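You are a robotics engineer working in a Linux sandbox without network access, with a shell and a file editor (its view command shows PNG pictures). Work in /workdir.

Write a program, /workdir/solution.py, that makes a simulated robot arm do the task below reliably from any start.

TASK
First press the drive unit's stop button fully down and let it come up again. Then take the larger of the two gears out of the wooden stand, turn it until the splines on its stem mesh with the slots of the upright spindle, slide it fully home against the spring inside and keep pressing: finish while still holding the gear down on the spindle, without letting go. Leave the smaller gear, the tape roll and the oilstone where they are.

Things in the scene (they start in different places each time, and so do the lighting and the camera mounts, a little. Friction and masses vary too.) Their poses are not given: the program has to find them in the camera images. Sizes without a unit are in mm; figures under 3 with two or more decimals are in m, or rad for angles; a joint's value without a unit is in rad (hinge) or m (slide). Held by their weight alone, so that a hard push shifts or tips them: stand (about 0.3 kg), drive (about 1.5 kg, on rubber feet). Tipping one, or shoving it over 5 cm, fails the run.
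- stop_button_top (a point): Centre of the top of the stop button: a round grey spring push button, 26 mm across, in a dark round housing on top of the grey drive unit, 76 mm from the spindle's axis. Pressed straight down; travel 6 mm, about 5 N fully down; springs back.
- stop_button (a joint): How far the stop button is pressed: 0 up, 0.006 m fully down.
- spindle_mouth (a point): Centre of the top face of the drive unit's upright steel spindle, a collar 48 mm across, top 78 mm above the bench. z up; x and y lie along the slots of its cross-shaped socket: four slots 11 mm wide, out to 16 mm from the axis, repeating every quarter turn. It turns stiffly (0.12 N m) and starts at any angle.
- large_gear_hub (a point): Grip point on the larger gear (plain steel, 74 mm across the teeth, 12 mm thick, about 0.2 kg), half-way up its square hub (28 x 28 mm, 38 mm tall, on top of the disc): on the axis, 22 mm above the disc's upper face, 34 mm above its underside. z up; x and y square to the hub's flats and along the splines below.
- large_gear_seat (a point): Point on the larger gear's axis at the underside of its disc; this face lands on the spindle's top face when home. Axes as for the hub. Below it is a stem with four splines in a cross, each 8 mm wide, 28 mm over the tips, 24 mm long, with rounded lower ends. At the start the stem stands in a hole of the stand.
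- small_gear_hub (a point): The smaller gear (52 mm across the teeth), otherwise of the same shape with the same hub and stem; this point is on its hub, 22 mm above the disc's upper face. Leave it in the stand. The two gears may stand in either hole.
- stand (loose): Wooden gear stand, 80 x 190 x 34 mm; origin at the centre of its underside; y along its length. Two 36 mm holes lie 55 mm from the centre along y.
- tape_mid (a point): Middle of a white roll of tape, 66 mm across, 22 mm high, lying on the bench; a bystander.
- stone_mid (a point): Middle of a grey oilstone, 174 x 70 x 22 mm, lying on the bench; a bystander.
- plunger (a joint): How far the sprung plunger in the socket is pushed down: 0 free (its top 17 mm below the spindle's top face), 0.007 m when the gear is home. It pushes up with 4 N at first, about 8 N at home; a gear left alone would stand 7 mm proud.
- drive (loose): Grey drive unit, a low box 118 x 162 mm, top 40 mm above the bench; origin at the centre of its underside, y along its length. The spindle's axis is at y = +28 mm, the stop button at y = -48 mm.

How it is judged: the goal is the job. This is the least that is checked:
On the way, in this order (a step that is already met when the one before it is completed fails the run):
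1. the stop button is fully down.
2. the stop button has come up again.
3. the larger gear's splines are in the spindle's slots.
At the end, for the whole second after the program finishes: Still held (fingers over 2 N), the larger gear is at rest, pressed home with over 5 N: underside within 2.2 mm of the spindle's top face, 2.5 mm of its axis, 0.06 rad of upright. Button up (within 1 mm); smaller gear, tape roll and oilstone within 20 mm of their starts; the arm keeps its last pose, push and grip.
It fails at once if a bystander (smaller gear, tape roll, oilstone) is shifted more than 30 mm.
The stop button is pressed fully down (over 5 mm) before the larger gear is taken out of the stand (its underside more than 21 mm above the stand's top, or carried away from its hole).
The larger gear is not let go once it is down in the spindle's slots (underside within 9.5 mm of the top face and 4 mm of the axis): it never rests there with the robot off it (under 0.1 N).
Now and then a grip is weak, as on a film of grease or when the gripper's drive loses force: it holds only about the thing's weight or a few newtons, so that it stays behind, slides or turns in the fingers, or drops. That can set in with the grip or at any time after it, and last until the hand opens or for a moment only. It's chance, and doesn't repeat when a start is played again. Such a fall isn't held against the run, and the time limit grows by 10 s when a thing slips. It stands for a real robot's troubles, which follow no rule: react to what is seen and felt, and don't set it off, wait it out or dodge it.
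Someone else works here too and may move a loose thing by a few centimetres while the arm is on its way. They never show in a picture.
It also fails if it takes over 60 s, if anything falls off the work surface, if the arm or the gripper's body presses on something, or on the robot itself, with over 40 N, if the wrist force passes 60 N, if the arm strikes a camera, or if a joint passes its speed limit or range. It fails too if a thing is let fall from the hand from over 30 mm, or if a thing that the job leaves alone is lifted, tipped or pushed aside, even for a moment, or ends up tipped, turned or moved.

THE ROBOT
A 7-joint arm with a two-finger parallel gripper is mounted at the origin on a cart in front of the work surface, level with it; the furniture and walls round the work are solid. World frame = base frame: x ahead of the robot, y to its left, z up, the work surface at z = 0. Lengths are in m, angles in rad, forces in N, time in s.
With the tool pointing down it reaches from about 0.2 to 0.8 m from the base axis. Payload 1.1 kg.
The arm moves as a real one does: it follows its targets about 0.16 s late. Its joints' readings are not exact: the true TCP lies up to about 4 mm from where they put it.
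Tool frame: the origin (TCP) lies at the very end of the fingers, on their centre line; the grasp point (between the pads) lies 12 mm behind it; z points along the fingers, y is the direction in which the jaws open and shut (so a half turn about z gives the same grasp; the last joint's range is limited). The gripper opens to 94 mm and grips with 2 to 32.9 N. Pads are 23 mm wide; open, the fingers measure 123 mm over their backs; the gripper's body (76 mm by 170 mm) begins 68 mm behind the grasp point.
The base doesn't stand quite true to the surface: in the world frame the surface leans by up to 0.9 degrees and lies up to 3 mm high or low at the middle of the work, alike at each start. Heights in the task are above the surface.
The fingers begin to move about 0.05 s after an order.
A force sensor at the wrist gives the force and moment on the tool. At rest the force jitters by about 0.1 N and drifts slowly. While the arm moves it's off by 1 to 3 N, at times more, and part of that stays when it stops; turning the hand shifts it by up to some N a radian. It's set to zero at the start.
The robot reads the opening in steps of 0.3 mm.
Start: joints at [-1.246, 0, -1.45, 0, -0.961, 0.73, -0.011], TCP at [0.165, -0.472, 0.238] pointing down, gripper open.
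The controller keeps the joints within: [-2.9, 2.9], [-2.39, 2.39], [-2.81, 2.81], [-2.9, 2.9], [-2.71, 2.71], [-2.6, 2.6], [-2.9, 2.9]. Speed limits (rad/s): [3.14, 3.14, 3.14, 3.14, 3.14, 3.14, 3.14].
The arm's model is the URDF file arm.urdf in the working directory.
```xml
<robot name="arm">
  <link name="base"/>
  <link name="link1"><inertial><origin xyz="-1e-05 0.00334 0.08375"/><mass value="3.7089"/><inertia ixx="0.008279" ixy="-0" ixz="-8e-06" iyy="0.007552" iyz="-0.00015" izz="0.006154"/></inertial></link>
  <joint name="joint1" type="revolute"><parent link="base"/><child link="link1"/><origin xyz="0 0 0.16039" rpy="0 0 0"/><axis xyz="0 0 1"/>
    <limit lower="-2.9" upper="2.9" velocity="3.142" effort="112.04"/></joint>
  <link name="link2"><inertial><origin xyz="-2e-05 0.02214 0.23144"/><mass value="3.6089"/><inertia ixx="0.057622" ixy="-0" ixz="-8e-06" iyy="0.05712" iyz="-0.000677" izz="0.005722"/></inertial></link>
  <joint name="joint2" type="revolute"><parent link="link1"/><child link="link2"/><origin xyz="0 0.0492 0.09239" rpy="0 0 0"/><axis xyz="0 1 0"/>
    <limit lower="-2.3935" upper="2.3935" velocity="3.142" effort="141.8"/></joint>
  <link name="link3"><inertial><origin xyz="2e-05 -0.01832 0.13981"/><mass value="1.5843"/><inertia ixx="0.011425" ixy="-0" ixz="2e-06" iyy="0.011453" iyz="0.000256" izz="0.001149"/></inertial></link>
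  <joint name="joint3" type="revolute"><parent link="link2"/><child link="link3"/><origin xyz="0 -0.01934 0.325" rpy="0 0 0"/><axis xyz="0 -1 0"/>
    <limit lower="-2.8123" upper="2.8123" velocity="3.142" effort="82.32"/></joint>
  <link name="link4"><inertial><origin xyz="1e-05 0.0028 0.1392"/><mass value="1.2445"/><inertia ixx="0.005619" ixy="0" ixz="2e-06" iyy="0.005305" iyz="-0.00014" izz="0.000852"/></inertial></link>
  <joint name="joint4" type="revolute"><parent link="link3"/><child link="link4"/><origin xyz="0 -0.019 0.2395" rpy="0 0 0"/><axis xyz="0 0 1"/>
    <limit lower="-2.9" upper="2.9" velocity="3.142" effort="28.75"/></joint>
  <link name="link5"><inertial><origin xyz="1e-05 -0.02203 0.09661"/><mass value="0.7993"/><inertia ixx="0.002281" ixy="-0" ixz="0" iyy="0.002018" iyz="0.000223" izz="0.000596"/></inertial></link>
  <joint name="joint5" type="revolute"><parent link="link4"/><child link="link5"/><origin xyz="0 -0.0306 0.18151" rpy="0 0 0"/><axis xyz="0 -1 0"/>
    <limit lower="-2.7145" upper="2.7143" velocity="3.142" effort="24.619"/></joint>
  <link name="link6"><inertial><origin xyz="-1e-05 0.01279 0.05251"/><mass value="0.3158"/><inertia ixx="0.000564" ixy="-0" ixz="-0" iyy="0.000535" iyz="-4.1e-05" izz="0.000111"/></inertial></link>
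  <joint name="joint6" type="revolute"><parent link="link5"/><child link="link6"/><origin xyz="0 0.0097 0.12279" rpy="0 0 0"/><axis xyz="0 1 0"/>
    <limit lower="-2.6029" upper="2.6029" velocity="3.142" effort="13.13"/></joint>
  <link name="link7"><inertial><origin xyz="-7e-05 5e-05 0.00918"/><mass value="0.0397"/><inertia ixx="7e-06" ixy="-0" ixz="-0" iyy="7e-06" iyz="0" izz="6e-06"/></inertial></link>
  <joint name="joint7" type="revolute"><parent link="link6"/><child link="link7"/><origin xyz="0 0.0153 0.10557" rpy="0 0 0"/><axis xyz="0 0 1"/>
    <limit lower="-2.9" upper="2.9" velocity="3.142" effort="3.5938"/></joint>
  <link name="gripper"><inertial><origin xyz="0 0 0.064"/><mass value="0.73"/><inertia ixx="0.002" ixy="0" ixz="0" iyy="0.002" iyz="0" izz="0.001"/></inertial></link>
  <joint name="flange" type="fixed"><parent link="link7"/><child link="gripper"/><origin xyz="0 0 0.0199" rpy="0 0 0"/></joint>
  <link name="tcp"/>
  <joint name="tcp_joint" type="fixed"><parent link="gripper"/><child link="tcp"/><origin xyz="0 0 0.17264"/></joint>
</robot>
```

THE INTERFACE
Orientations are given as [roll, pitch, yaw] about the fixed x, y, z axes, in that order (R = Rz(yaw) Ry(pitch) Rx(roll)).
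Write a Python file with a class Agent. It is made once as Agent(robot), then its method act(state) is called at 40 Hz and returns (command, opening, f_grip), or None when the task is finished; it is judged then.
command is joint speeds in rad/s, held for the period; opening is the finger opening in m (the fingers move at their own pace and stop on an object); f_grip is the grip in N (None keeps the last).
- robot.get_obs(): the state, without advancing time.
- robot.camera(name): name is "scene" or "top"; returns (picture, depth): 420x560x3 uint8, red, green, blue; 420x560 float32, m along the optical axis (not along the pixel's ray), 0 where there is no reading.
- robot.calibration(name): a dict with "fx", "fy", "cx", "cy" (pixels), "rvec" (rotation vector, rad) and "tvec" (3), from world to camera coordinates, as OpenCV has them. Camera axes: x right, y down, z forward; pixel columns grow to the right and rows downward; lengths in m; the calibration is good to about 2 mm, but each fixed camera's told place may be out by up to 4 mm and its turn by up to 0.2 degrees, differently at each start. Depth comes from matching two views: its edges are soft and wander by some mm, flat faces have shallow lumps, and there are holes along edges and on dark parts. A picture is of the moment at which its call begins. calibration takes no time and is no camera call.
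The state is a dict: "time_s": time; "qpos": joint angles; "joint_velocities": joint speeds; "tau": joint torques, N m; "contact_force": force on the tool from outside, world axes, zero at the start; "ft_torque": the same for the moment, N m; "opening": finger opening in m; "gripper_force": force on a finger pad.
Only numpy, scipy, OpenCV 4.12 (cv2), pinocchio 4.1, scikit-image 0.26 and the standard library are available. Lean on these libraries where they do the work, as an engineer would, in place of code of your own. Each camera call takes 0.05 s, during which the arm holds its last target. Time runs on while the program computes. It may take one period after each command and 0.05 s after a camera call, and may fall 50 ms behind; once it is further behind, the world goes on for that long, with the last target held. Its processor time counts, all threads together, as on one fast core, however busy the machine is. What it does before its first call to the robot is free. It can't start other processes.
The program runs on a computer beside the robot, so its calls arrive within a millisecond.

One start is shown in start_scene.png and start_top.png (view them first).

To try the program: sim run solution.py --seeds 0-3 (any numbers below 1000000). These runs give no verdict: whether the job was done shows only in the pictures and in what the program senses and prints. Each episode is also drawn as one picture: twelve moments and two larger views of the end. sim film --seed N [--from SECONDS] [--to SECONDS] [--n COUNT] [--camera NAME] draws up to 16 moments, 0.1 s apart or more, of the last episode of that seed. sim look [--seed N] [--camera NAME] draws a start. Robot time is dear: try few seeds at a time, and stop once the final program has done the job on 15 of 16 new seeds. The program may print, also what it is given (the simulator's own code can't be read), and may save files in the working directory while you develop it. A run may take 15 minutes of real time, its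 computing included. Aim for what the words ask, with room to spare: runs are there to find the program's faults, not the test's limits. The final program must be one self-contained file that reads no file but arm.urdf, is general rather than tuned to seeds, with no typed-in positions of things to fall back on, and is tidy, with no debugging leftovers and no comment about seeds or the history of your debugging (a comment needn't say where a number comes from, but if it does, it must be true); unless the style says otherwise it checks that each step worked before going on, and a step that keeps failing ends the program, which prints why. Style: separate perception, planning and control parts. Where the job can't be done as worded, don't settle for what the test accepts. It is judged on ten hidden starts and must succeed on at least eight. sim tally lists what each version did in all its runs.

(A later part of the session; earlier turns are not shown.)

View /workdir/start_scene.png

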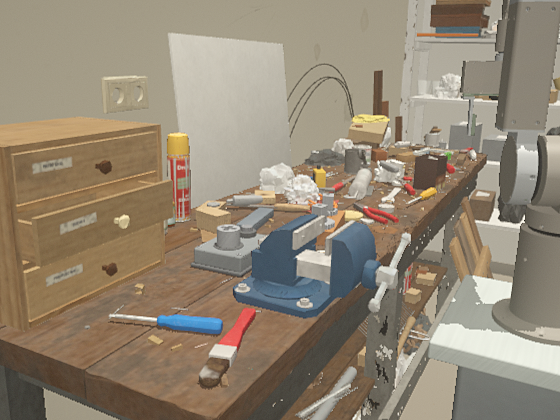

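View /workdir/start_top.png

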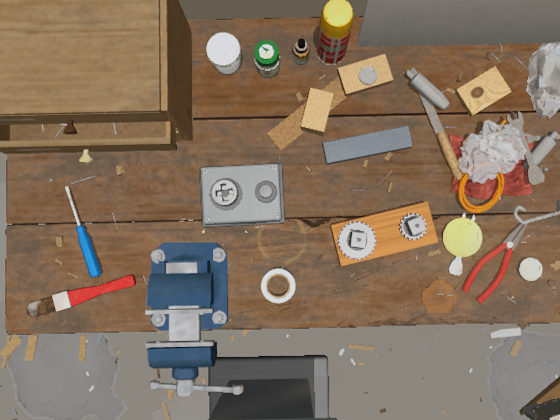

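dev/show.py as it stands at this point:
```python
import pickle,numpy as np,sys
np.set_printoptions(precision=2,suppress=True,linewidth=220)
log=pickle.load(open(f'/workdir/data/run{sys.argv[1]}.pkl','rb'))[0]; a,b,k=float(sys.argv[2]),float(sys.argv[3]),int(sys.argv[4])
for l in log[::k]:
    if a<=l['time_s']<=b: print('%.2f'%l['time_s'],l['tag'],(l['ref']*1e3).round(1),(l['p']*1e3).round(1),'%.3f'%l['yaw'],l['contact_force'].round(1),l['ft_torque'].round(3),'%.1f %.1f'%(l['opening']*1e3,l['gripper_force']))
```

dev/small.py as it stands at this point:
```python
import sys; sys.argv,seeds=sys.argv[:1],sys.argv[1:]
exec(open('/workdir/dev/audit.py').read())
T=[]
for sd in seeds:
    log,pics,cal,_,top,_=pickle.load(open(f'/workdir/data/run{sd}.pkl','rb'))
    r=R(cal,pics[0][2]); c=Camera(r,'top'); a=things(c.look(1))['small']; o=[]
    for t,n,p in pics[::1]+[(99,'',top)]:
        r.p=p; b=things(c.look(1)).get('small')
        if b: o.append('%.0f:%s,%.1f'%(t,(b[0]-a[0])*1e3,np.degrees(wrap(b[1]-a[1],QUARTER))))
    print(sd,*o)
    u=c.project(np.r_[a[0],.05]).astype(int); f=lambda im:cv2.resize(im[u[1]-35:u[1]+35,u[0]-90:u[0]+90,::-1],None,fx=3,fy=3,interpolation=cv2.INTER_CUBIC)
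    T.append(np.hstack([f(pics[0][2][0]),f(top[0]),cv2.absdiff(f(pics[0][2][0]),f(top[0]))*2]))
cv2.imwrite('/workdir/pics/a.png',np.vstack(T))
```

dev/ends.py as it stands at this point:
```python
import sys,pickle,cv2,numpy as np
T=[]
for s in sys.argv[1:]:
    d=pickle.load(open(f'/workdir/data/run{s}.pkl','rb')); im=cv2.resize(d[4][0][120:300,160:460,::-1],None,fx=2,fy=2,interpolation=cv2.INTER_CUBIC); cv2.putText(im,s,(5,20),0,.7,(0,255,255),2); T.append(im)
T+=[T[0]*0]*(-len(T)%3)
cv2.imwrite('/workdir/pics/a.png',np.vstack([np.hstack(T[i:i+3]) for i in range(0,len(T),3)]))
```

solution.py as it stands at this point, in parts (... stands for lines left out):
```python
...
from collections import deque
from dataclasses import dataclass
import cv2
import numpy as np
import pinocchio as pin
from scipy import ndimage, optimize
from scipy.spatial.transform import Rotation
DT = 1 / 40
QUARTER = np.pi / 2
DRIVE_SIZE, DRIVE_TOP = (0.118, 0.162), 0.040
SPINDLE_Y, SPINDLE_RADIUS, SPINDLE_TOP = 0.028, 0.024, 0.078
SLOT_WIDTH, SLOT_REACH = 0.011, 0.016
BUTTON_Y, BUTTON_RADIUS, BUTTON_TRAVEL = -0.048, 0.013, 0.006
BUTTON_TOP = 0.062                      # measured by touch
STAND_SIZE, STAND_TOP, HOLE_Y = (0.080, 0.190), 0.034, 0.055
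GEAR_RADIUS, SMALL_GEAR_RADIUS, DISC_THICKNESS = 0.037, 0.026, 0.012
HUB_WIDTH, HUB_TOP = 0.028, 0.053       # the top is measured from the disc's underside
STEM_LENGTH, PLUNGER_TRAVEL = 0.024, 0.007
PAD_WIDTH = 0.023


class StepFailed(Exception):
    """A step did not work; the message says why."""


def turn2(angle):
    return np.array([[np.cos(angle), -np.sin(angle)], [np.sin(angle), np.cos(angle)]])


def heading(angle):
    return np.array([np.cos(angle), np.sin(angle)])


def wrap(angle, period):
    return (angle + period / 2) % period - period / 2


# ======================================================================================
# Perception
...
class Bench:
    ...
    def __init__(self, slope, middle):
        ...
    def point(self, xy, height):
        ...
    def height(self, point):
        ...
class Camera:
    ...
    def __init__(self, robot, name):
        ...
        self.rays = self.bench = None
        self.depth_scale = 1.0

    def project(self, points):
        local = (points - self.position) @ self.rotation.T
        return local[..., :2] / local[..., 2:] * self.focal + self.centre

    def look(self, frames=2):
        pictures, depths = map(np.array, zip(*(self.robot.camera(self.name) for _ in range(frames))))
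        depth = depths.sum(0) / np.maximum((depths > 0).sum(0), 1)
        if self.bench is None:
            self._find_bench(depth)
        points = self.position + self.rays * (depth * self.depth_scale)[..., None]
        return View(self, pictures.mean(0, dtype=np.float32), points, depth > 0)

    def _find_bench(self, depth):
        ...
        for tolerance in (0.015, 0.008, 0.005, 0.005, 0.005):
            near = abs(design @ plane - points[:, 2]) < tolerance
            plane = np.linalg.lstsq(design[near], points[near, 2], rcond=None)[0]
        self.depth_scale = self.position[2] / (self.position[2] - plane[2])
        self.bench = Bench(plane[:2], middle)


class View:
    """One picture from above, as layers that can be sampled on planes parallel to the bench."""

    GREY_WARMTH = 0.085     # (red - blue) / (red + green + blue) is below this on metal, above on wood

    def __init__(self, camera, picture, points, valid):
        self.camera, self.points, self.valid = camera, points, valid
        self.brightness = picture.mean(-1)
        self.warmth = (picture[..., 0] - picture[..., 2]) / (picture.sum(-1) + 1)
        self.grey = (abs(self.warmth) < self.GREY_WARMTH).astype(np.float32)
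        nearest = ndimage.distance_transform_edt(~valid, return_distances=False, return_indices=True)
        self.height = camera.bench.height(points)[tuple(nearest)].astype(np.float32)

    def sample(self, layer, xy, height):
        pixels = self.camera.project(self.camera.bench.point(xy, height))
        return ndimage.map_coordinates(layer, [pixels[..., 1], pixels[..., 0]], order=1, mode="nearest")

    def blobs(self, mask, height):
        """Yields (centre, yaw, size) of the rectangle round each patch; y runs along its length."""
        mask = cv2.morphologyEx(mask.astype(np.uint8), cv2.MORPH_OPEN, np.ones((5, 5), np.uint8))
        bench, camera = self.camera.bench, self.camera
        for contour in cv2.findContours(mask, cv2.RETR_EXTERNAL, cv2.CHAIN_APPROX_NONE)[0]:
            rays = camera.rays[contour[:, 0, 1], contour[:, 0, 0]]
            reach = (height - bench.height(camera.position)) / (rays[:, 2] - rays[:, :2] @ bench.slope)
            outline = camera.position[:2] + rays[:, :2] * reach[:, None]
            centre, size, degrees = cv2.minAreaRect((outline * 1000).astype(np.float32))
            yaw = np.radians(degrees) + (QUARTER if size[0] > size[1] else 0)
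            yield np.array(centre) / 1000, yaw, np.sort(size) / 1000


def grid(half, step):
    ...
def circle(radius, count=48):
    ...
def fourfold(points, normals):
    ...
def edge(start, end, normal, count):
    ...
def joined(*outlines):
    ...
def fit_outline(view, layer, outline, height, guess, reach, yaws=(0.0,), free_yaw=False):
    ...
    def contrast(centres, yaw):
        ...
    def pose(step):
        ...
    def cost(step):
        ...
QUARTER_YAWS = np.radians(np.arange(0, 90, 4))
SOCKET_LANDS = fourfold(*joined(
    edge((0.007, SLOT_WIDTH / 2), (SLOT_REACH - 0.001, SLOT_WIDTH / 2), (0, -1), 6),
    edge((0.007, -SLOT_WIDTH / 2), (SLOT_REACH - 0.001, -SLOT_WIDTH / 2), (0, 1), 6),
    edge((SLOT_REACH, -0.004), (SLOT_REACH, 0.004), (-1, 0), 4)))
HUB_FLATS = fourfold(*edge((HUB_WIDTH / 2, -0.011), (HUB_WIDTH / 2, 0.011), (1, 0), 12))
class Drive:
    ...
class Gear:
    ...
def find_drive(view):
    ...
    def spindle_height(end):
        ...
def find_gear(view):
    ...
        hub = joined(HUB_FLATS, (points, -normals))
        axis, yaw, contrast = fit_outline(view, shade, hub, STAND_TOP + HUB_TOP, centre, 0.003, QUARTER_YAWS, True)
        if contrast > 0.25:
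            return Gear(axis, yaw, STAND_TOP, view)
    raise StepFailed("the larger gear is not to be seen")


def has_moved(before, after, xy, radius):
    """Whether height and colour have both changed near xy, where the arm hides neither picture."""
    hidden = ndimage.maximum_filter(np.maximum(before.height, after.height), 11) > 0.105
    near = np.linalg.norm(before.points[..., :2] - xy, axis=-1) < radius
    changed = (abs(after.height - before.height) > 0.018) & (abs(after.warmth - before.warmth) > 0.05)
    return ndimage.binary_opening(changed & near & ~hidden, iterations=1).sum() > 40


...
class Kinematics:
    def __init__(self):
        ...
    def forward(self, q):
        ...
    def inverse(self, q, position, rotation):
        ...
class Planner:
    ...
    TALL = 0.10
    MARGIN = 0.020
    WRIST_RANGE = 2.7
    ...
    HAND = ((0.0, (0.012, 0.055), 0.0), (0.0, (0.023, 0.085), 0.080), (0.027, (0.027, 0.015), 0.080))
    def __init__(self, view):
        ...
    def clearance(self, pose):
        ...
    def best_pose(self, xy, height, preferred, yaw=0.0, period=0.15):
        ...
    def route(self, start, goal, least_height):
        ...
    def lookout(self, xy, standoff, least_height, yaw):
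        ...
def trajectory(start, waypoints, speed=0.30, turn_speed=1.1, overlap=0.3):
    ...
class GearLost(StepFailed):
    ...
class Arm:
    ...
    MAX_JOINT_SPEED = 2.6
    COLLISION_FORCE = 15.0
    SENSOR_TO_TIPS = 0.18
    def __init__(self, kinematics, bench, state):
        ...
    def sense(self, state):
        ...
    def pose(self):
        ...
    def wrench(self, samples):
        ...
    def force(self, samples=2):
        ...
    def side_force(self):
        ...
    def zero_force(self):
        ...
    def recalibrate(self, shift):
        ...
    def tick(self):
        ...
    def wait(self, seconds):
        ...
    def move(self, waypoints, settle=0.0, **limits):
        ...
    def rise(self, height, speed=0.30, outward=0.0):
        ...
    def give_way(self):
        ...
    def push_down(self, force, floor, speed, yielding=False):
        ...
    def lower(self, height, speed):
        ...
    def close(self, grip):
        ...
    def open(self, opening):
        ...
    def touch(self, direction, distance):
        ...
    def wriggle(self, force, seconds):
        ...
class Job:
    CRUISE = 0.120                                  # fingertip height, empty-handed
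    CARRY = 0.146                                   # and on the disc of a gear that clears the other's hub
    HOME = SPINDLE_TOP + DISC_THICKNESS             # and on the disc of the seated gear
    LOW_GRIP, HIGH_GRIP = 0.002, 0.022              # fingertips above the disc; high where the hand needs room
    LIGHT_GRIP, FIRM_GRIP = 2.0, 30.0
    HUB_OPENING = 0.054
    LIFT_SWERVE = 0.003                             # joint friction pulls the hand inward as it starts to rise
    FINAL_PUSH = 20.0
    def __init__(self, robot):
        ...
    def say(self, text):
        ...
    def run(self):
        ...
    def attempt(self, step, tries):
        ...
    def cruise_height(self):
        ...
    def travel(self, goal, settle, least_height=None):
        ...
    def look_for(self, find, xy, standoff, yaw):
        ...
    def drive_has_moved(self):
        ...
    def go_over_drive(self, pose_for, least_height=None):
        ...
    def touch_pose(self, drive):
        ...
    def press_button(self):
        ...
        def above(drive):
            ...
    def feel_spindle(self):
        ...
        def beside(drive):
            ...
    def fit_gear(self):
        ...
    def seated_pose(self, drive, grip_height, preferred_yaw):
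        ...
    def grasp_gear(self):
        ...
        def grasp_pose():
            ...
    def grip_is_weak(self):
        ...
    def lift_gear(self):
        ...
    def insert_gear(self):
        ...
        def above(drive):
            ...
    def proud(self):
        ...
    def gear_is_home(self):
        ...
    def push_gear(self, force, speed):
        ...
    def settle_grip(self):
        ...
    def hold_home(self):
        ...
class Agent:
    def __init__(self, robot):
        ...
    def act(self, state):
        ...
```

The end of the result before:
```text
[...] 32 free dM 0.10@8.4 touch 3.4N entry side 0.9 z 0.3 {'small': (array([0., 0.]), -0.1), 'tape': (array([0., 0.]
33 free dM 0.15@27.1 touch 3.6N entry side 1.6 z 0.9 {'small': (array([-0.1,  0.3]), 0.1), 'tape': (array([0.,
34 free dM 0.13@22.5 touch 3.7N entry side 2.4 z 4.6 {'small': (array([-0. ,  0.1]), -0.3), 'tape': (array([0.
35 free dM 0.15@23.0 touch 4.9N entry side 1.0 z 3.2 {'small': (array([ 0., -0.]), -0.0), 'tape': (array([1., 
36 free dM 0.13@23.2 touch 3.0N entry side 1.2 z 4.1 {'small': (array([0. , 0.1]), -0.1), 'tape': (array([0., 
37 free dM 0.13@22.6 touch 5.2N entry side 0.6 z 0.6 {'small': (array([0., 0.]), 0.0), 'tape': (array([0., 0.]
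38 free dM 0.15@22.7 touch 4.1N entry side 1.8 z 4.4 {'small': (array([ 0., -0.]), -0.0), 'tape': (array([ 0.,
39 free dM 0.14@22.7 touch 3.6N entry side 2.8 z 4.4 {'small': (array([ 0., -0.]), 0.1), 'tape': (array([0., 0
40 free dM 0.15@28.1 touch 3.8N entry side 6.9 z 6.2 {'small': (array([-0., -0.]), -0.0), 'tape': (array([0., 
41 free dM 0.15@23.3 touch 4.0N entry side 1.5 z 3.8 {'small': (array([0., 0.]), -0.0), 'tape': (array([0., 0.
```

```bash
cd /workdir; python dev/show.py 40 19.2 20.4 2; python - <<'E'
import pickle,numpy as np
for s in list(range(16,24))+list(range(30,42)):
    log=pickle.load(open(f'/workdir/data/run{s}.pkl','rb'))[0]
    gf=np.array([l['gripper_force'] for l in log]); op=np.array([l['opening'] for l in log])
    i=np.nonzero((abs(op-.028)<.002)&(gf>2.5)&(gf<40)&(np.array([l['time_s'] for l in log])>17))[0][0]
    print(s,gf[i-2:i+16].round(0))
E
```

```text
19.21 grasp_gear [ 551.1 -295.5   47.2] [ 551.5 -296.4   48. ] -0.664 [-0.2 -0.3 -0.2] [ 0.   -0.   -0.01] 53.9 0.0
19.26 grasp_gear [ 551.1 -295.5   47.2] [ 551.5 -296.4   48. ] -0.664 [-0.3 -0.5  0. ] [ 0.01  0.   -0.01] 52.7 0.0
19.31 grasp_gear [ 551.1 -295.5   47.2] [ 551.5 -296.4   48. ] -0.664 [-0.3 -0.4  0. ] [ 0.01 -0.   -0.01] 50.7 0.0
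19.36 grasp_gear [ 551.1 -295.5   47.2] [ 551.5 -296.4   48. ] -0.664 [-0.2 -0.6  0.1] [ 0.01  0.01 -0.02] 48.3 0.0
19.41 grasp_gear [ 551.1 -295.5   47.2] [ 551.6 -296.3   48. ] -0.664 [-0.2 -0.7  0.1] [ 0.    0.01 -0.01] 45.9 0.0
19.46 grasp_gear [ 551.1 -295.5   47.2] [ 551.7 -296.    48. ] -0.664 [ 0.1 -0.1 -0.2] [ 0.    0.01 -0.01] 43.2 0.0
19.51 close [ 551.1 -295.5   47.2] [ 551.8 -296.    48. ] -0.664 [-0.2 -0.5  0.1] [ 0.    0.   -0.01] 40.8 0.0
19.56 close [ 551.1 -295.5   47.2] [ 551.8 -296.    48. ] -0.664 [-0.1 -0.2  0.2] [ 0.01  0.   -0.01] 37.2 0.0
19.61 close [ 551.1 -295.5   47.2] [ 551.8 -296.    48. ] -0.664 [-0.1 -0.3  0. ] [-0.01  0.01 -0.01] 29.8 0.1
19.66 close [ 551.1 -295.5   47.2] [ 551.7 -295.9   48. ] -0.664 [0.2 0.1 0.2] [ 0.05 -0.07 -0.  ] 28.3 2.0
19.71 close [ 551.1 -295.5   47.2] [ 551.6 -295.9   48. ] -0.664 [ 0.1 -0.2  0.6] [-0.   -0.08 -0.01] 28.3 2.0
19.76 close [ 551.1 -295.5   47.2] [ 551.6 -295.9   48. ] -0.664 [ 0.3 -0.4  0.4] [-0.01 -0.07 -0.  ] 28.3 2.0
19.81 close [ 551.1 -295.5   47.2] [ 551.6 -295.8   48. ] -0.664 [-0.5  0.3  1.9] [ 0.12 -0.04 -0.19] 28.0 29.9
19.86 close [ 551.1 -295.5   47.2] [ 551.6 -295.9   48. ] -0.664 [-0.2 -0.1  0.5] [ 0.05 -0.05 -0.01] 28.0 6.8
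19.91 close [ 551.1 -295.5   47.2] [ 551.6 -295.9   48. ] -0.664 [-0.2 -0.2  0.2] [ 0.04 -0.04  0.  ] 28.0 5.1
19.96 close [ 551.1 -295.5   47.2] [ 551.6 -295.9   48. ] -0.664 [-0.2 -0.4  0.2] [ 0.03 -0.03 -0.01] 28.0 4.9
20.01 close [ 551.1 -295.5   47.2] [ 551.6 -295.9   48. ] -0.664 [-0.1 -0.4  0.2] [ 0.03 -0.03  0.  ] 28.0 4.9
20.06 open [ 551.1 -295.5   47.2] [ 551.6 -295.9   48. ] -0.664 [ 0.1 -0.3  0.3] [ 0.03 -0.04 -0.01] 28.0 4.9
20.11 open [ 551.1 -295.5   47.2] [ 551.6 -295.9   48. ] -0.664 [-0.1 -0.2  0.1] [-0.    0.01 -0.01] 29.5 0.0
20.16 open [ 551.1 -295.5   47.2] [ 551.6 -295.9   48. ] -0.664 [-0.  -0.1  0.3] [-0.01  0.   -0.  ] 36.4 0.0
20.21 open [ 551.1 -295.5   47.2] [ 551.6 -295.9   48. ] -0.664 [-0.3 -0.2  0.1] [-0.01  0.   -0.01] 45.3 0.0
20.26 open [ 551.1 -295.5   47.2] [ 551.6 -295.9   48. ] -0.664 [-0.3 -0.2  0.1] [-0. -0.  0.] 51.0 0.0
20.31 rise [ 551.1 -295.5   47.4] [ 551.6 -295.9   48. ] -0.664 [-0.1 -0.4  0.3] [-0.01 -0.   -0.  ] 53.0 0.0
20.36 rise [ 551.1 -295.5   48.9] [ 551.6 -295.9   48. ] -0.664 [-0.1 -0.3  0. ] [-0.   -0.   -0.01] 53.6 0.0
16 [ 2.  2.  3.  4.  6.  8. 10. 13. 15. 16. 16.  0.  0.  0.  0.  0.  0.  0.]
17 [ 2.  2. 30. 30. 30. 30. 30. 30. 30. 30. 30. 30. 30. 30. 30. 30. 30. 30.]
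18 [ 2.  2. 30. 30. 30. 30. 30. 30. 30. 30. 30. 30. 30. 30. 30. 30. 30. 30.]
19 [ 2.  2.  3.  4.  5.  6.  8. 11. 14. 15. 15. 15.  0.  0.  0.  0.  0.  0.]
20 [ 2.  2. 29. 29. 29. 29. 29. 29. 29. 29. 29. 29. 29. 29. 29. 29. 29. 29.]
21 [ 2.  2. 30. 30. 30. 30. 30. 30. 30. 30. 30. 30. 30. 30. 30. 30. 30. 30.]
22 [ 2.  2. 30. 30. 30. 30. 30. 30. 30. 30. 30. 30. 30. 30. 30. 30. 30. 30.]
23 [ 2.  2. 30. 30. 30. 30. 30. 30. 30. 30. 30. 30. 30. 30. 30. 30. 30. 30.]
30 [ 2.  2. 30. 30. 30. 30. 30. 30. 30. 30. 30. 30. 30. 30. 30. 30. 30. 30.]
31 [ 2.  2. 30. 30. 30. 30. 30. 30. 30. 30. 30. 30. 30. 30. 30. 30. 30. 30.]
32 [ 2.  2. 30. 30. 30. 30. 30. 30. 30. 30. 30. 30. 30. 30. 30. 30. 30. 30.]
33 [ 2.  2. 30. 30. 30. 30. 30. 30. 30. 30. 30. 30. 30. 30. 30. 30. 30. 30.]
34 [ 2.  2. 30. 30. 30. 30. 30. 30. 30. 30. 30. 30. 30. 30. 30. 30. 30. 30.]
35 [ 2.  2. 30. 30. 30. 30. 30. 30. 30. 30. 30. 30. 30. 30. 30. 30. 30. 30.]
36 [ 2.  2. 30. 30. 30. 30. 30. 30. 30. 30. 30. 30. 30. 30. 30. 30. 30. 30.]
37 [ 2.  2. 30. 30. 30. 30. 30. 30. 30. 30. 30. 30. 30. 30. 30. 30. 30. 30.]
38 [ 2.  2. 30. 30. 30. 30. 30. 30. 30. 30. 30. 30. 30. 30. 30. 30. 30. 30.]
39 [ 2.  2. 30. 30. 30. 30. 30. 30. 30. 30. 30. 30. 30. 30. 30. 30. 30. 30.]
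40 [ 2.  2. 30. 13.  7.  5.  5.  5.  5.  5.  5.  5.  5.  5.  0.  0.  0.  0.]
41 [ 2.  2. 30. 30. 30. 30. 30. 30. 30. 30. 30. 30. 30. 30. 30. 30. 30. 30.]
```

```bash
cd /workdir; cat > dev/fallen.py <<'E'
def gear_edges():
    """The gear's edges about the middle of the hub's top: points, tangents, the two faces' normals."""
    up, rows = np.array([0.0, 0.0, 1.0]), []
    for k in range(4):
        out, along = np.append(heading(k * QUARTER), 0), np.append(heading((k + 1) * QUARTER), 0)
        rows += [(out * HUB_WIDTH / 2 + along * s, along, out, up) for s in np.linspace(-0.011, 0.011, 7)]
        rows += [((out + along) * HUB_WIDTH / 2 - up * s, up, out, along) for s in np.linspace(0.004, 0.032, 6)]
    for out in np.pad(circle(1.0, 28)[0], ((0, 0), (0, 1))):
        rim, along = out * (GEAR_RADIUS - 0.002) - up * HUB_TOP, np.cross(up, out)
        rows += [(rim + up * DISC_THICKNESS, along, out, up), (rim, along, out, -up)]
    return np.array(rows).transpose(1, 0, 2)


GEAR_EDGES = gear_edges()
DISC_FACE = np.column_stack([circle(0.028, 16)[0], np.full(16, DISC_THICKNESS - HUB_TOP)])
HUB_FACE = np.column_stack([circle(0.008, 8)[0], np.zeros(8)])


def gear_likeness(view, top, rotations):
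    """For each rotation about the hub's top: how well the gear fits, and how much higher it seems to lie."""
    camera = view.camera

    def place(vectors):
        return vectors @ rotations.transpose(0, 2, 1)

    points, tangents, face_a, face_b = map(place, GEAR_EDGES)
    sight = camera.position - top
    seen = np.maximum(face_a @ sight, face_b @ sight) > 0
    pixels = camera.project(top + points)
    along = camera.project(top + points + 0.001 * tangents) - pixels
    length = np.linalg.norm(along, axis=-1, keepdims=True)
    across = along[..., ::-1] * (1, -1) / (length + 1e-6)
    weight = seen * length[..., 0]
    steps = [read(layer, pixels + across) - read(layer, pixels - across) for layer in (view.log_brightness, view.warmth)]
    edges = (weight * np.tanh(np.hypot(*steps) / 0.2)).sum(-1) / weight.sum(-1)

    surface = top + place(np.vstack([DISC_FACE, HUB_FACE]))
    pixels = camera.project(surface)
    excess = read(view.height, pixels) - camera.bench.height(surface)
    bias = np.median(excess, axis=-1)
    misfit = np.minimum(abs(excess - bias[:, None]), 0.02).mean(-1)
    return edges - 25 * misfit - (1 - read(view.grey, pixels)).mean(-1), bias


def find_fallen_gear(view):
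    """The larger gear anywhere and at any slant, as long as the dark dot on its hub shows."""
    blurred = [ndimage.gaussian_filter(view.log_brightness, sigma) for sigma in (1.0, 2.5)]
    darkness = blurred[1] - blurred[0]
    on_metal = ndimage.minimum_filter(view.grey, 7) > 0
    raised = (ndimage.minimum_filter(view.height, 5) > 0.025) & (ndimage.maximum_filter(view.height, 9) < 0.17)
    dots = np.argwhere((darkness == ndimage.maximum_filter(darkness, 5)) & (darkness > 0.06) & on_metal & raised)
    ...
E
python - <<'E'
exec(open('dev/ed.py').read())
f=open('dev/fallen.py').read().replace("    ...\n",'''    # The dot is darker than all round it, which an edge or a corner is not.
    surround = read(blurred[0], dots[:, None, ::-1] + circle(3.2, 12)[0]).min(-1) - blurred[0][tuple(dots.T)]
    tilts = [tilt * heading(bearing) for tilt in np.arange(0, 1.1, 0.12)
             for bearing in np.linspace(0, 2 * np.pi, 1 + int(45 * np.sin(tilt)), endpoint=False)]
    attitudes = np.array([(yaw, *tilt) for tilt in tilts for yaw in np.arange(0, QUARTER, 0.2)])
    rotations = attitude_matrix(attitudes)

    def refine(top, attitude):
        def unpack(step):
            return top + (*(0.001 * step[:2]), 0), attitude + 0.06 * step[2:]

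        def cost(step):
            moved_top, turned = unpack(step)
            return -gear_likeness(view, moved_top, attitude_matrix(turned[None]))[0][0]

        best = optimize.minimize(cost, np.zeros(5), method="Nelder-Mead", options=dict(
            initial_simplex=np.vstack([np.zeros(5), np.eye(5)]), xatol=0.1, fatol=2e-3))
        return -best.fun, *unpack(best.x)

    fits = []
    for row, column in dots[np.argsort(-surround)[:6]]:
        top = view.camera.meet(row, column, view.height[row, column] + 0.004)
        fits.append(refine(top, attitudes[gear_likeness(view, top, rotations)[0].argmax()]))
    view.dbg = [round(f[0],2) for f in fits], np.sort(-surround)[:8].round(2), len(dots)
    likeness, top, attitude = max(fits, key=lambda fit: fit[0], default=(0, None, None))
    if likeness < 0.0:
        raise StepFailed("the larger gear is not to be seen lying hub up")
    sight = view.camera.position - top
    top = top + sight / sight[2] * gear_likeness(view, top, attitude_matrix(attitude[None]))[1][0]
    view.dbg += (top, attitude)
    return top, attitude
''')
rep("def has_moved(",f+"\n\ndef has_moved(")
rep("def wrap(angle, period):",'''def attitude_matrix(attitude):
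    """(yaw, tilt about x, tilt about y): a turn about the vertical, then a tilt. Takes stacks too."""
    attitude = np.asarray(attitude)
    tilt, turn = attitude[..., [1, 2, 0]] * (1, 1, 0), attitude[..., [1, 2, 0]] * (0, 0, 1)
    return (Rotation.from_rotvec(tilt) * Rotation.from_rotvec(turn)).as_matrix()


def wrap(angle, period):''')
rep('''    def look(self, frames=2):''','''    def meet(self, rows, columns, height):
        """Where the pixels' rays meet the plane at that height."""
        rays = self.rays[rows, columns]
        reach = (height - self.bench.height(self.position)) / (rays[..., 2] - rays[..., :2] @ self.bench.slope)
        return self.position + rays * reach[..., None]

    def look(self, frames=2):''')
between("        bench, camera = self.camera.bench, self.camera\n","            centre, size, degrees",'''        for contour in cv2.findContours(mask, cv2.RETR_EXTERNAL, cv2.CHAIN_APPROX_NONE)[0]:
            outline = self.camera.meet(contour[:, 0, 1], contour[:, 0, 0], height)[:, :2]
''')
between("        pixels = self.camera.project(self.camera.bench.point(xy, height))","\n    def blobs","        return read(layer, self.camera.project(self.camera.bench.point(xy, height)))\n")
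rep("class View:",'''def read(layer, pixels):
    return ndimage.map_coordinates(layer, [pixels[..., 1], pixels[..., 0]], order=1, mode="nearest")


class View:''')
rep("        self.brightness = picture.mean(-1)\n","        self.brightness = picture.mean(-1)\n        self.log_brightness = np.log(self.brightness + 10)\n")
save()
E
cat > dev/test_f.py <<'E'
import sys,time,glob; fs=sys.argv[1:]; sys.argv=sys.argv[:1]
exec(open('/workdir/dev/audit.py').read()); np.set_printoptions(precision=3)
T=[]
for f in fs:
    log,pics,cal,_,top,_=pickle.load(open(f,'rb'))
    r=R(cal,pics[0][2]); c=Camera(r,'top'); v0=c.look(1)
    for k,p in enumerate((top,pics[0][2])):
        r.p=p; v=c.look(1); t=time.process_time()
        try: find_fallen_gear(v)
        except StepFailed as e: print(e); 
        print(f[-9:],k,*v.dbg,'%.2fs'%(time.process_time()-t))
        if len(v.dbg)<4: continue
        tp,at=v.dbg[-2:]
        if k: g=find_gear(v); print('    err',(tp-c.bench.point(g.axis,.087))*1e3,np.degrees([wrap(at[0]-g.yaw,QUARTER),*at[1:]])); continue
        Rm=attitude_matrix(at); u=c.project(tp-Rm[:,2]*.03).astype(int)-40
        im=cv2.resize(p[0][u[1]:u[1]+80,u[0]:u[0]+80,::-1],None,fx=6,fy=6,interpolation=cv2.INTER_CUBIC)
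        for q in c.project(tp+GEAR_EDGES[0]@Rm.T): cv2.circle(im,tuple(((q-u+.5)*6).astype(int)),2,(0,0,255),-1)
        T.append(im)
T+=[T[0]*0]*(-len(T)%3)
cv2.imwrite('/workdir/pics/a.png',np.vstack([np.hstack(T[i:i+3]) for i in range(0,len(T),3)]))
E
python dev/test_f.py data/drops/*.pkl
```

View /workdir/pics/a.png

```text
run24.pkl 0 [np.float64(0.45), np.float64(0.09), np.float64(0.19), np.float64(0.16), np.float64(0.11), np.float64(0.18)] [-0.41 -0.37 -0.11 -0.1  -0.09 -0.08 -0.07 -0.06] 66 [ 0.533 -0.003  0.131] [ 0.176  0.645 -0.324] 0.62s
run24.pkl 1 [np.float64(0.76), np.float64(0.1), np.float64(0.31), np.float64(0.29), np.float64(0.55), np.float64(0.21)] [-0.43 -0.37 -0.33 -0.28 -0.11 -0.11 -0.09 -0.08] 57 [ 0.531 -0.258  0.08 ] [-0.002  0.003 -0.011] 0.57s
    err [ 0.817 -1.582 -4.606] [11.743  0.164 -0.616]
run25.pkl 0 [np.float64(0.01), np.float64(0.07), np.float64(0.37), np.float64(-0.05), np.float64(0.14), np.float64(0.13)] [-0.29 -0.25 -0.14 -0.13 -0.09 -0.09 -0.07 -0.07] 72 [0.575 0.035 0.073] [ 0.028  0.13  -0.294] 0.58s
run25.pkl 1 [np.float64(0.77), np.float64(0.08), np.float64(0.04), np.float64(0.34), np.float64(-0.05), np.float64(0.69)] [-0.38 -0.34 -0.25 -0.14 -0.13 -0.12 -0.1  -0.09] 72 [ 0.506 -0.149  0.081] [ 0.41  -0.016 -0.009] 0.63s
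    err [ 0.038 -0.017 -5.067] [ 1.326 -0.912 -0.534]
run26.pkl 0 [np.float64(0.06), np.float64(0.68), np.float64(-0.12), np.float64(0.12), np.float64(0.19), np.float64(0.13)] [-0.37 -0.3  -0.11 -0.11 -0.1  -0.1  -0.08 -0.08] 70 [0.575 0.059 0.133] [ 0.42   0.01  -0.019] 0.56s
run26.pkl 1 [np.float64(0.08), np.float64(0.77), np.float64(0.35), np.float64(0.3), np.float64(0.12), np.float64(-0.1)] [-0.37 -0.32 -0.27 -0.18 -0.11 -0.11 -0.11 -0.11] 73 [ 0.517 -0.168  0.085] [ 1.349  0.042 -0.023] 0.58s
    err [ 0.135  0.034 -1.302] [-0.569  2.393 -1.311]
run27.pkl 0 [np.float64(0.07), np.float64(0.64), np.float64(0.35), np.float64(0.11), np.float64(0.24), np.float64(0.44)] [-0.37 -0.36 -0.33 -0.28 -0.12 -0.11 -0.1  -0.1 ] 72 [ 0.6   -0.094  0.064] [0.715 0.074 0.684] 0.56s
run27.pkl 1 [np.float64(0.69), np.float64(0.37), np.float64(0.09), np.float64(0.11), np.float64(0.38), np.float64(0.2)] [-0.43 -0.41 -0.37 -0.28 -0.14 -0.13 -0.1  -0.1 ] 71 [ 0.537 -0.326  0.078] [ 0.462 -0.001 -0.002] 0.63s
    err [-0.252 -1.272 -7.445] [-2.877 -0.054 -0.124]
run28.pkl 0 [np.float64(0.04), np.float64(0.28), np.float64(-0.03), np.float64(0.38), np.float64(0.37), np.float64(0.18)] [-0.41 -0.31 -0.17 -0.13 -0.1  -0.09 -0.09 -0.07] 72 [0.61  0.131 0.074] [0.176 0.509 0.16 ] 0.60s
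run28.pkl 1 [np.float64(-0.04), np.float64(0.76), np.float64(0.31), np.float64(0.42), np.float64(0.37), np.float64(0.43)] [-0.39 -0.37 -0.31 -0.21 -0.14 -0.11 -0.1  -0.09] 77 [ 0.506 -0.151  0.082] [ 0.627  0.015 -0.037] 0.56s
    err [ 2.433 -1.31  -4.717] [11.25   0.836 -2.134]
run29.pkl 0 [np.float64(0.37), np.float64(0.36), np.float64(0.24), np.float64(0.13), np.float64(0.2), np.float64(0.14)] [-0.39 -0.39 -0.33 -0.18 -0.11 -0.1  -0.08 -0.07] 64 [ 0.501 -0.185  0.078] [ 0.484 -0.944  0.637] 0.58s
run29.pkl 1 [np.float64(0.71), np.float64(0.04), np.float64(0.26), np.float64(-0.15), np.float64(0.23), np.float64(-0.1)] [-0.44 -0.36 -0.34 -0.2  -0.11 -0.11 -0.08 -0.08] 67 [ 0.462 -0.293  0.083] [ 0.844 -0.004 -0.009] 0.57s
    err [ 0.446 -0.798 -1.554] [-16.568  -0.23   -0.507]
```

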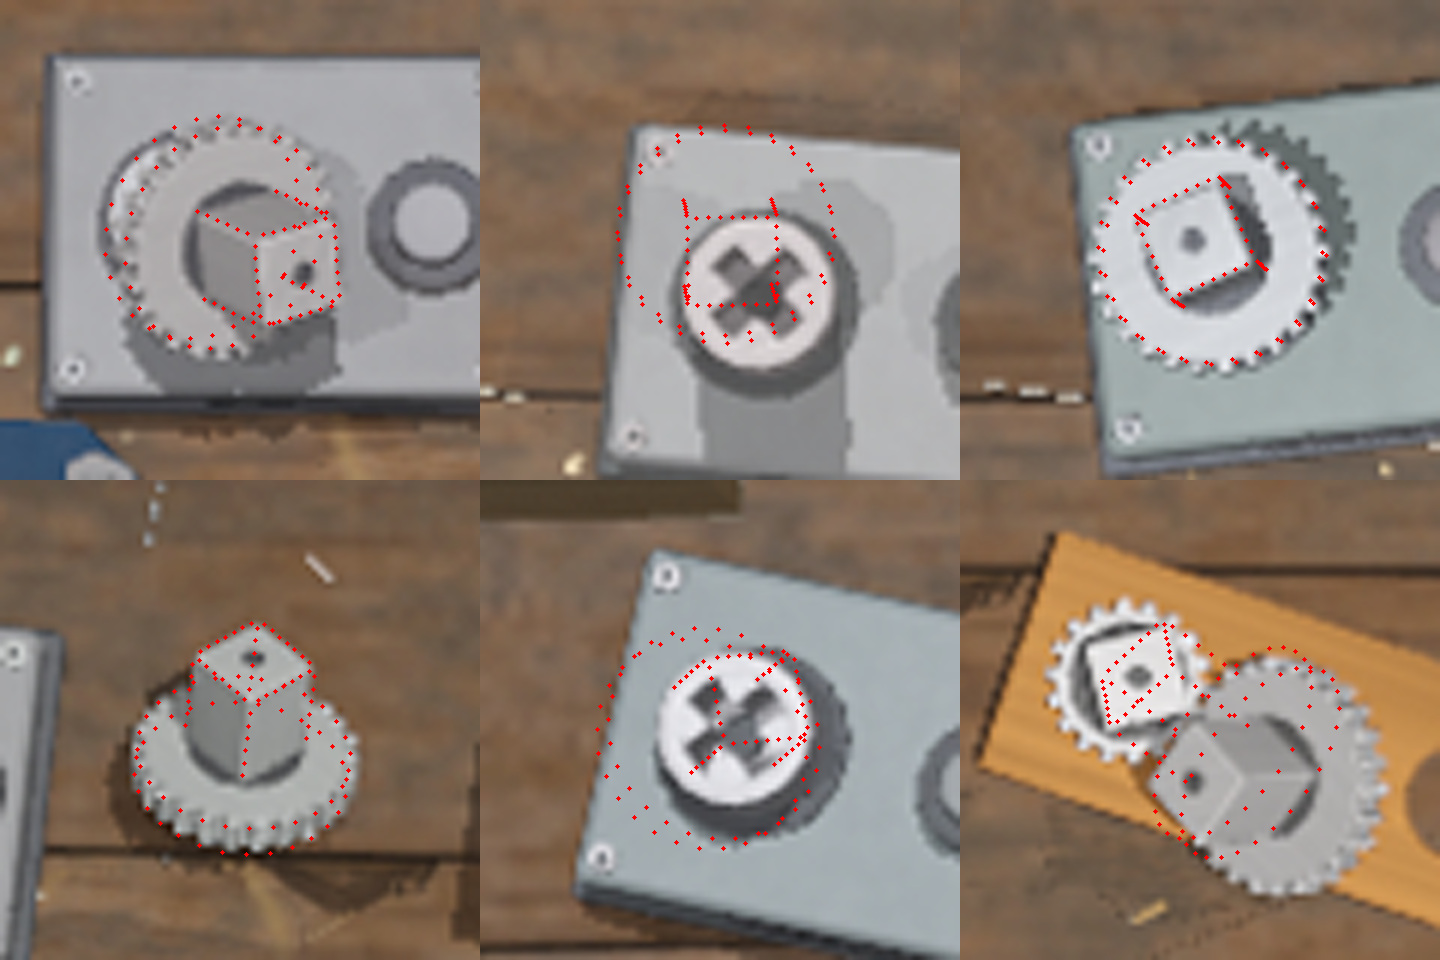

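```bash
cd /workdir; python - <<'E'
exec(open('dev/ed.py').read())
between("DISC_FACE =","def has_moved(",'''DISC_FACE = np.column_stack([circle(0.028, 16)[0], np.full(16, DISC_THICKNESS - HUB_TOP)])
HUB_FACE = np.pad(fourfold(*edge((0.0115, -0.0115), (0.0115, 0.006), (1, 0), 4))[0], ((0, 0), (0, 1)))


def gear_likeness(view, top, attitudes):
    """For each attitude about the hub's top: how well the gear fits, and how much higher it seems to lie."""
    camera, turn = view.camera, attitude_matrix(attitudes).transpose(0, 2, 1)
    points, tangents, face_a, face_b = (vectors @ turn for vectors in GEAR_EDGES)
    sight = camera.position - top
    pixels = camera.project(top + points)
    along = camera.project(top + points + 0.001 * tangents) - pixels
    length = np.linalg.norm(along, axis=-1)
    across = along[..., ::-1] * (1, -1) / (length[..., None] + 1e-6)
    weight = length * (np.maximum(face_a @ sight, face_b @ sight) > 0)
    steps = [read(layer, pixels + across) - read(layer, pixels - across) for layer in (view.log_brightness, view.warmth)]
    edges = (weight * np.tanh(np.hypot(*steps) / 0.15)).sum(-1) / weight.sum(-1)

    surface = top + np.vstack([DISC_FACE, HUB_FACE]) @ turn
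    pixels = camera.project(surface)
    excess = read(view.height, pixels) - camera.bench.height(surface)
    bias = np.median(excess[:, :len(DISC_FACE)], axis=-1)
    misfit = np.minimum(abs(excess - bias[:, None]), 0.02).mean(-1)
    uneven = read(view.log_brightness, pixels[:, len(DISC_FACE):]).std(-1)
    return edges - 15 * misfit - 2 * uneven - (1 - read(view.grey, pixels)).mean(-1), bias


def find_dots(view):
    """Pixels (row, column) of small dark spots on raised metal, like the one on a hub."""
    smooth = ndimage.gaussian_filter(view.log_brightness, 1.0)
    raised = (ndimage.minimum_filter(view.height, 5) > 0.025) & (ndimage.maximum_filter(view.height, 9) < 0.17)
    spots = np.argwhere((smooth == ndimage.minimum_filter(smooth, 5)) & raised & (ndimage.minimum_filter(view.grey, 5) > 0))
    surround = read(smooth, spots[:, None, ::-1] + circle(3.0, 12)[0]).min(-1)
    return spots[surround - smooth[tuple(spots.T)] > 0.15]


def find_fallen_gear(view, before):
    """The larger gear anywhere and at any slant, from a hub's dot that was not there before."""
    tilts = [tilt * heading(bearing) for tilt in np.arange(0, 1.1, 0.1)
             for bearing in np.linspace(0, 2 * np.pi, 1 + int(55 * np.sin(tilt)), endpoint=False)]
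    attitudes = np.array([(yaw, *tilt) for tilt in tilts for yaw in np.arange(0, QUARTER, 0.16)])

    def refine(top, attitude):
        def unpack(step):
            return top + (*(0.001 * step[:2]), 0), attitude + 0.06 * step[2:]

        def cost(step):
            moved_top, turned = unpack(step)
            return 0.01 * step[:2] @ step[:2] - gear_likeness(view, moved_top, turned[None])[0][0]

        best = optimize.minimize(cost, np.zeros(5), method="Nelder-Mead", options=dict(
            initial_simplex=np.vstack([np.zeros(5), np.eye(5)]), xatol=0.1, fatol=2e-3))
        return -best.fun, *unpack(best.x)

    old_dots, fits = find_dots(before), []
    for row, column in find_dots(view):
        if np.linalg.norm(old_dots - (row, column), axis=1).min(initial=np.inf) > 5:
            top = view.camera.meet(row, column, view.height[row, column] + 0.004)
            fits += [refine(top, attitudes[k]) for k in np.argsort(-gear_likeness(view, top, attitudes)[0])[:3]]
    view.dbg = [round(float(f[0]),2) for f in fits], len(old_dots), 0
    likeness, top, attitude = max(fits, key=lambda fit: fit[0], default=(0, None, None))
    if likeness < 0.3:
        raise StepFailed("the larger gear is not to be seen lying hub up")
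    sight = view.camera.position - top
    top = top + sight / sight[2] * gear_likeness(view, top, attitude[None])[1][0]
    view.dbg += (top, attitude)
    return top, attitude


''')
save()
E
sed -i 's/find_fallen_gear(v)/find_fallen_gear(v,v0 if k==0 else vt)/; s/v0=c.look(1)/v0=c.look(1); r.p=top; vt=c.look(1)/' dev/test_f.py; python dev/test_f.py data/drops/*.pkl
```

View /workdir/pics/a.png

```text
run24.pkl 0 [0.51, 0.49, 0.47] 4 0 [ 0.532 -0.004  0.132] [ 0.177  0.659 -0.332] 0.30s
run24.pkl 1 [0.08, 0.06, 0.05, 0.08, 0.08, 0.13, 0.69, 0.68, 0.69] 2 0 [ 0.531 -0.258  0.081] [ 1.426  0.039 -0.004] 0.67s
    err [ 0.537 -1.695 -3.734] [ 3.569  2.246 -0.243]
the larger gear is not to be seen lying hub up
run25.pkl 0 [] 3 0 0.05s
run25.pkl 1 [0.77, 0.77, 0.76] 2 0 [ 0.506 -0.149  0.083] [ 0.361 -0.001 -0.008] 0.26s
    err [-0.126 -0.483 -3.264] [-1.52  -0.043 -0.458]
the larger gear is not to be seen lying hub up
run26.pkl 0 [] 4 0 0.05s
run26.pkl 1 [0.17, 0.16, 0.16, 0.72, 0.74, 0.74] 2 0 [ 0.517 -0.168  0.083] [ 1.402 -0.044 -0.04 ] 0.42s
    err [-0.075 -0.329 -2.751] [ 2.463 -2.521 -2.29 ]
run27.pkl 0 [0.51, 0.54, 0.53, 0.18, 0.13, 0.16] 4 0 [ 0.601 -0.093  0.059] [0.754 0.083 0.875] 0.48s
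run27.pkl 1 [0.16, 0.14, 0.15, 0.67, 0.66, 0.66] 4 0 [ 0.538 -0.327  0.08 ] [ 0.538 -0.034  0.03 ] 0.42s
    err [ 0.688 -1.66  -5.182] [ 1.471 -1.942  1.713]
the larger gear is not to be seen lying hub up
run28.pkl 0 [-0.71, -0.97, -0.98] 4 0 0.26s
run28.pkl 1 [0.72, 0.69, 0.7, 0.32, 0.32, 0.26] 3 0 [ 0.505 -0.15   0.083] [ 0.446  0.015 -0.032] 0.42s
    err [ 0.863 -0.604 -3.241] [ 0.925  0.869 -1.855]
run29.pkl 0 [0.36, 0.45, 0.33] 4 0 [ 0.467 -0.202  0.095] [ 0.903 -0.783 -0.046] 0.23s
run29.pkl 1 [0.67, 0.67, 0.66] 4 0 [ 0.461 -0.293  0.085] [ 1.138 -0.032  0.002] 0.24s
    err [-0.397 -1.052 -0.204] [ 0.268 -1.812  0.111]
```

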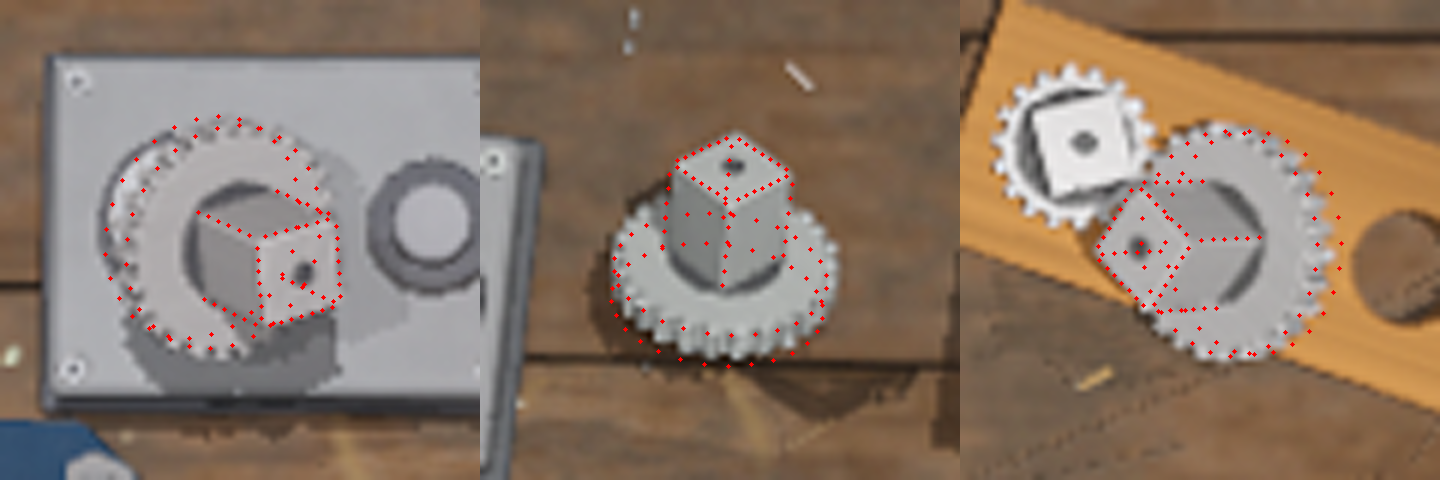

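```bash
cd /workdir; python - <<'E'
exec(open('dev/ed.py').read())
rep('''        rows += [(rim + up * DISC_THICKNESS, along, out, up), (rim, along, out, -up)]
''','''        boss = out * BOSS_RADIUS + up * (DISC_THICKNESS - HUB_TOP)
        rows += [(rim + up * DISC_THICKNESS, along, out, up), (rim, along, out, -up), (boss, along, up, up)]
''')
rep("PAD_WIDTH = 0.023\n","BOSS_RADIUS = 0.020                     # of the dark patch under the hub\nPAD_WIDTH = 0.023\n")
between("def gear_likeness","def find_dots",'''def behind_hub(points, sights):
    """Which of the gear's points its hub hides, for each line of sight in the gear's own axes."""
    half = HUB_WIDTH / 2 - 0.001
    corners = np.array([(-half, -half, DISC_THICKNESS - HUB_TOP), (half, half, -0.001)])
    crossings = (corners[:, None, None] - points) / sights[:, None]
    return np.maximum(crossings.min(0).max(-1), 0) < crossings.max(0).min(-1)


def gear_likeness(view, top, attitudes):
    """For each attitude about the hub's top: how well the gear fits, and how much higher it seems to lie."""
    camera, turn = view.camera, attitude_matrix(attitudes).transpose(0, 2, 1)
    sights = turn @ (camera.position - top)
    points, tangents, face_a, face_b = GEAR_EDGES
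    pixels = camera.project(top + points @ turn)
    along = camera.project(top + (points + 0.001 * tangents) @ turn) - pixels
    length = np.linalg.norm(along, axis=-1)
    across = along[..., ::-1] * (1, -1) / (length[..., None] + 1e-6)
    weight = length * (np.maximum(sights @ face_a.T, sights @ face_b.T) > 0) * ~behind_hub(points, sights)
    steps = [read(layer, pixels + across) - read(layer, pixels - across) for layer in (view.log_brightness, view.warmth)]
    edges = np.average(np.tanh(np.hypot(*steps) / 0.2), -1, weight)

    faces = np.vstack([DISC_FACE, HUB_FACE])
    surface, seen = top + faces @ turn, ~behind_hub(faces, sights)
    pixels = camera.project(surface)
    excess = read(view.height, pixels) - camera.bench.height(surface)
    bias = np.average(excess, -1, seen)
    misfit = np.average(np.minimum(abs(excess - bias[:, None]), 0.02), -1, seen)
    uneven = read(view.log_brightness, pixels[:, len(DISC_FACE):]).std(-1)
    return edges - 10 * misfit - 2 * uneven - (1 - read(view.grey, pixels)).mean(-1), bias


''')
rep('"""Pixels (row, column) of small','"""Positions of small')
rep('''    return spots[surround - smooth[tuple(spots.T)] > 0.15]''','''    rows, columns = spots[surround - smooth[tuple(spots.T)] > 0.15].T
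    return view.camera.meet(rows, columns, view.height[rows, columns])''')
between("    for row, column in find_dots(view):","            fits += ",'''    for top in find_dots(view):
        if np.linalg.norm(old_dots - top, axis=1).min(initial=np.inf) > 0.012:
''')
save()
E
python dev/test_f.py data/drops/*.pkl
```

View /workdir/pics/a.png

```text
run24.pkl 0 [0.48, 0.47, 0.46] 4 0 [ 0.533 -0.003  0.118] [ 0.18   0.553 -0.292] 0.66s
run24.pkl 1 [0.11, 0.11, 0.14, 0.16, 0.16, 0.17, 0.7, 0.69, 0.69] 2 0 [ 0.531 -0.259  0.075] [ 1.422  0.032 -0.008] 1.78s
    err [  1.083  -2.514 -10.096] [ 3.343  1.822 -0.448]
the larger gear is not to be seen lying hub up
run25.pkl 0 [] 3 0 0.05s
run25.pkl 1 [0.74, 0.74, 0.74] 2 0 [ 0.506 -0.15   0.074] [ 0.368  0.001 -0.02 ] 0.66s
    err [  0.323  -0.924 -12.07 ] [-1.101  0.035 -1.165]
run26.pkl 0 [0.59, 0.62, 0.61] 4 0 [0.576 0.06  0.126] [ 0.358 -0.012  0.02 ] 0.66s
run26.pkl 1 [0.11, 0.11, 0.11, 0.26, 0.25, 0.26, 0.73, 0.74, 0.73] 2 0 [ 0.517 -0.169  0.077] [ 1.385  0.01  -0.016] 1.85s
    err [ 0.214 -0.575 -8.733] [ 1.493  0.576 -0.939]
run27.pkl 0 [0.55, 0.56, 0.52, 0.22, 0.22, 0.23] 4 0 [ 0.6   -0.094  0.057] [0.698 0.059 0.658] 1.28s
run27.pkl 1 [0.24, 0.23, 0.23, 0.74, 0.72, 0.74] 4 0 [ 0.538 -0.328  0.075] [ 0.535 -0.003 -0.013] 1.29s
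    err [  1.197  -2.734 -10.361] [ 1.311 -0.182 -0.762]
the larger gear is not to be seen lying hub up
run28.pkl 0 [-0.7, -0.99, -1.0] 4 0 0.65s
run28.pkl 1 [0.74, 0.73, 0.74, 0.31, 0.31, 0.31] 3 0 [ 0.505 -0.15   0.075] [ 0.448  0.014 -0.028] 1.28s
    err [  1.355  -0.959 -11.1  ] [ 1.04   0.802 -1.605]
run29.pkl 0 [0.47, 0.47, 0.46] 4 0 [ 0.468 -0.204  0.078] [ 0.853 -0.706 -0.051] 0.67s
run29.pkl 1 [0.69, 0.66, 0.68] 4 0 [ 0.461 -0.295  0.077] [ 1.149  0.033 -0.022] 0.66s
    err [-0.34  -2.328 -7.774] [ 0.899  1.908 -1.237]
```

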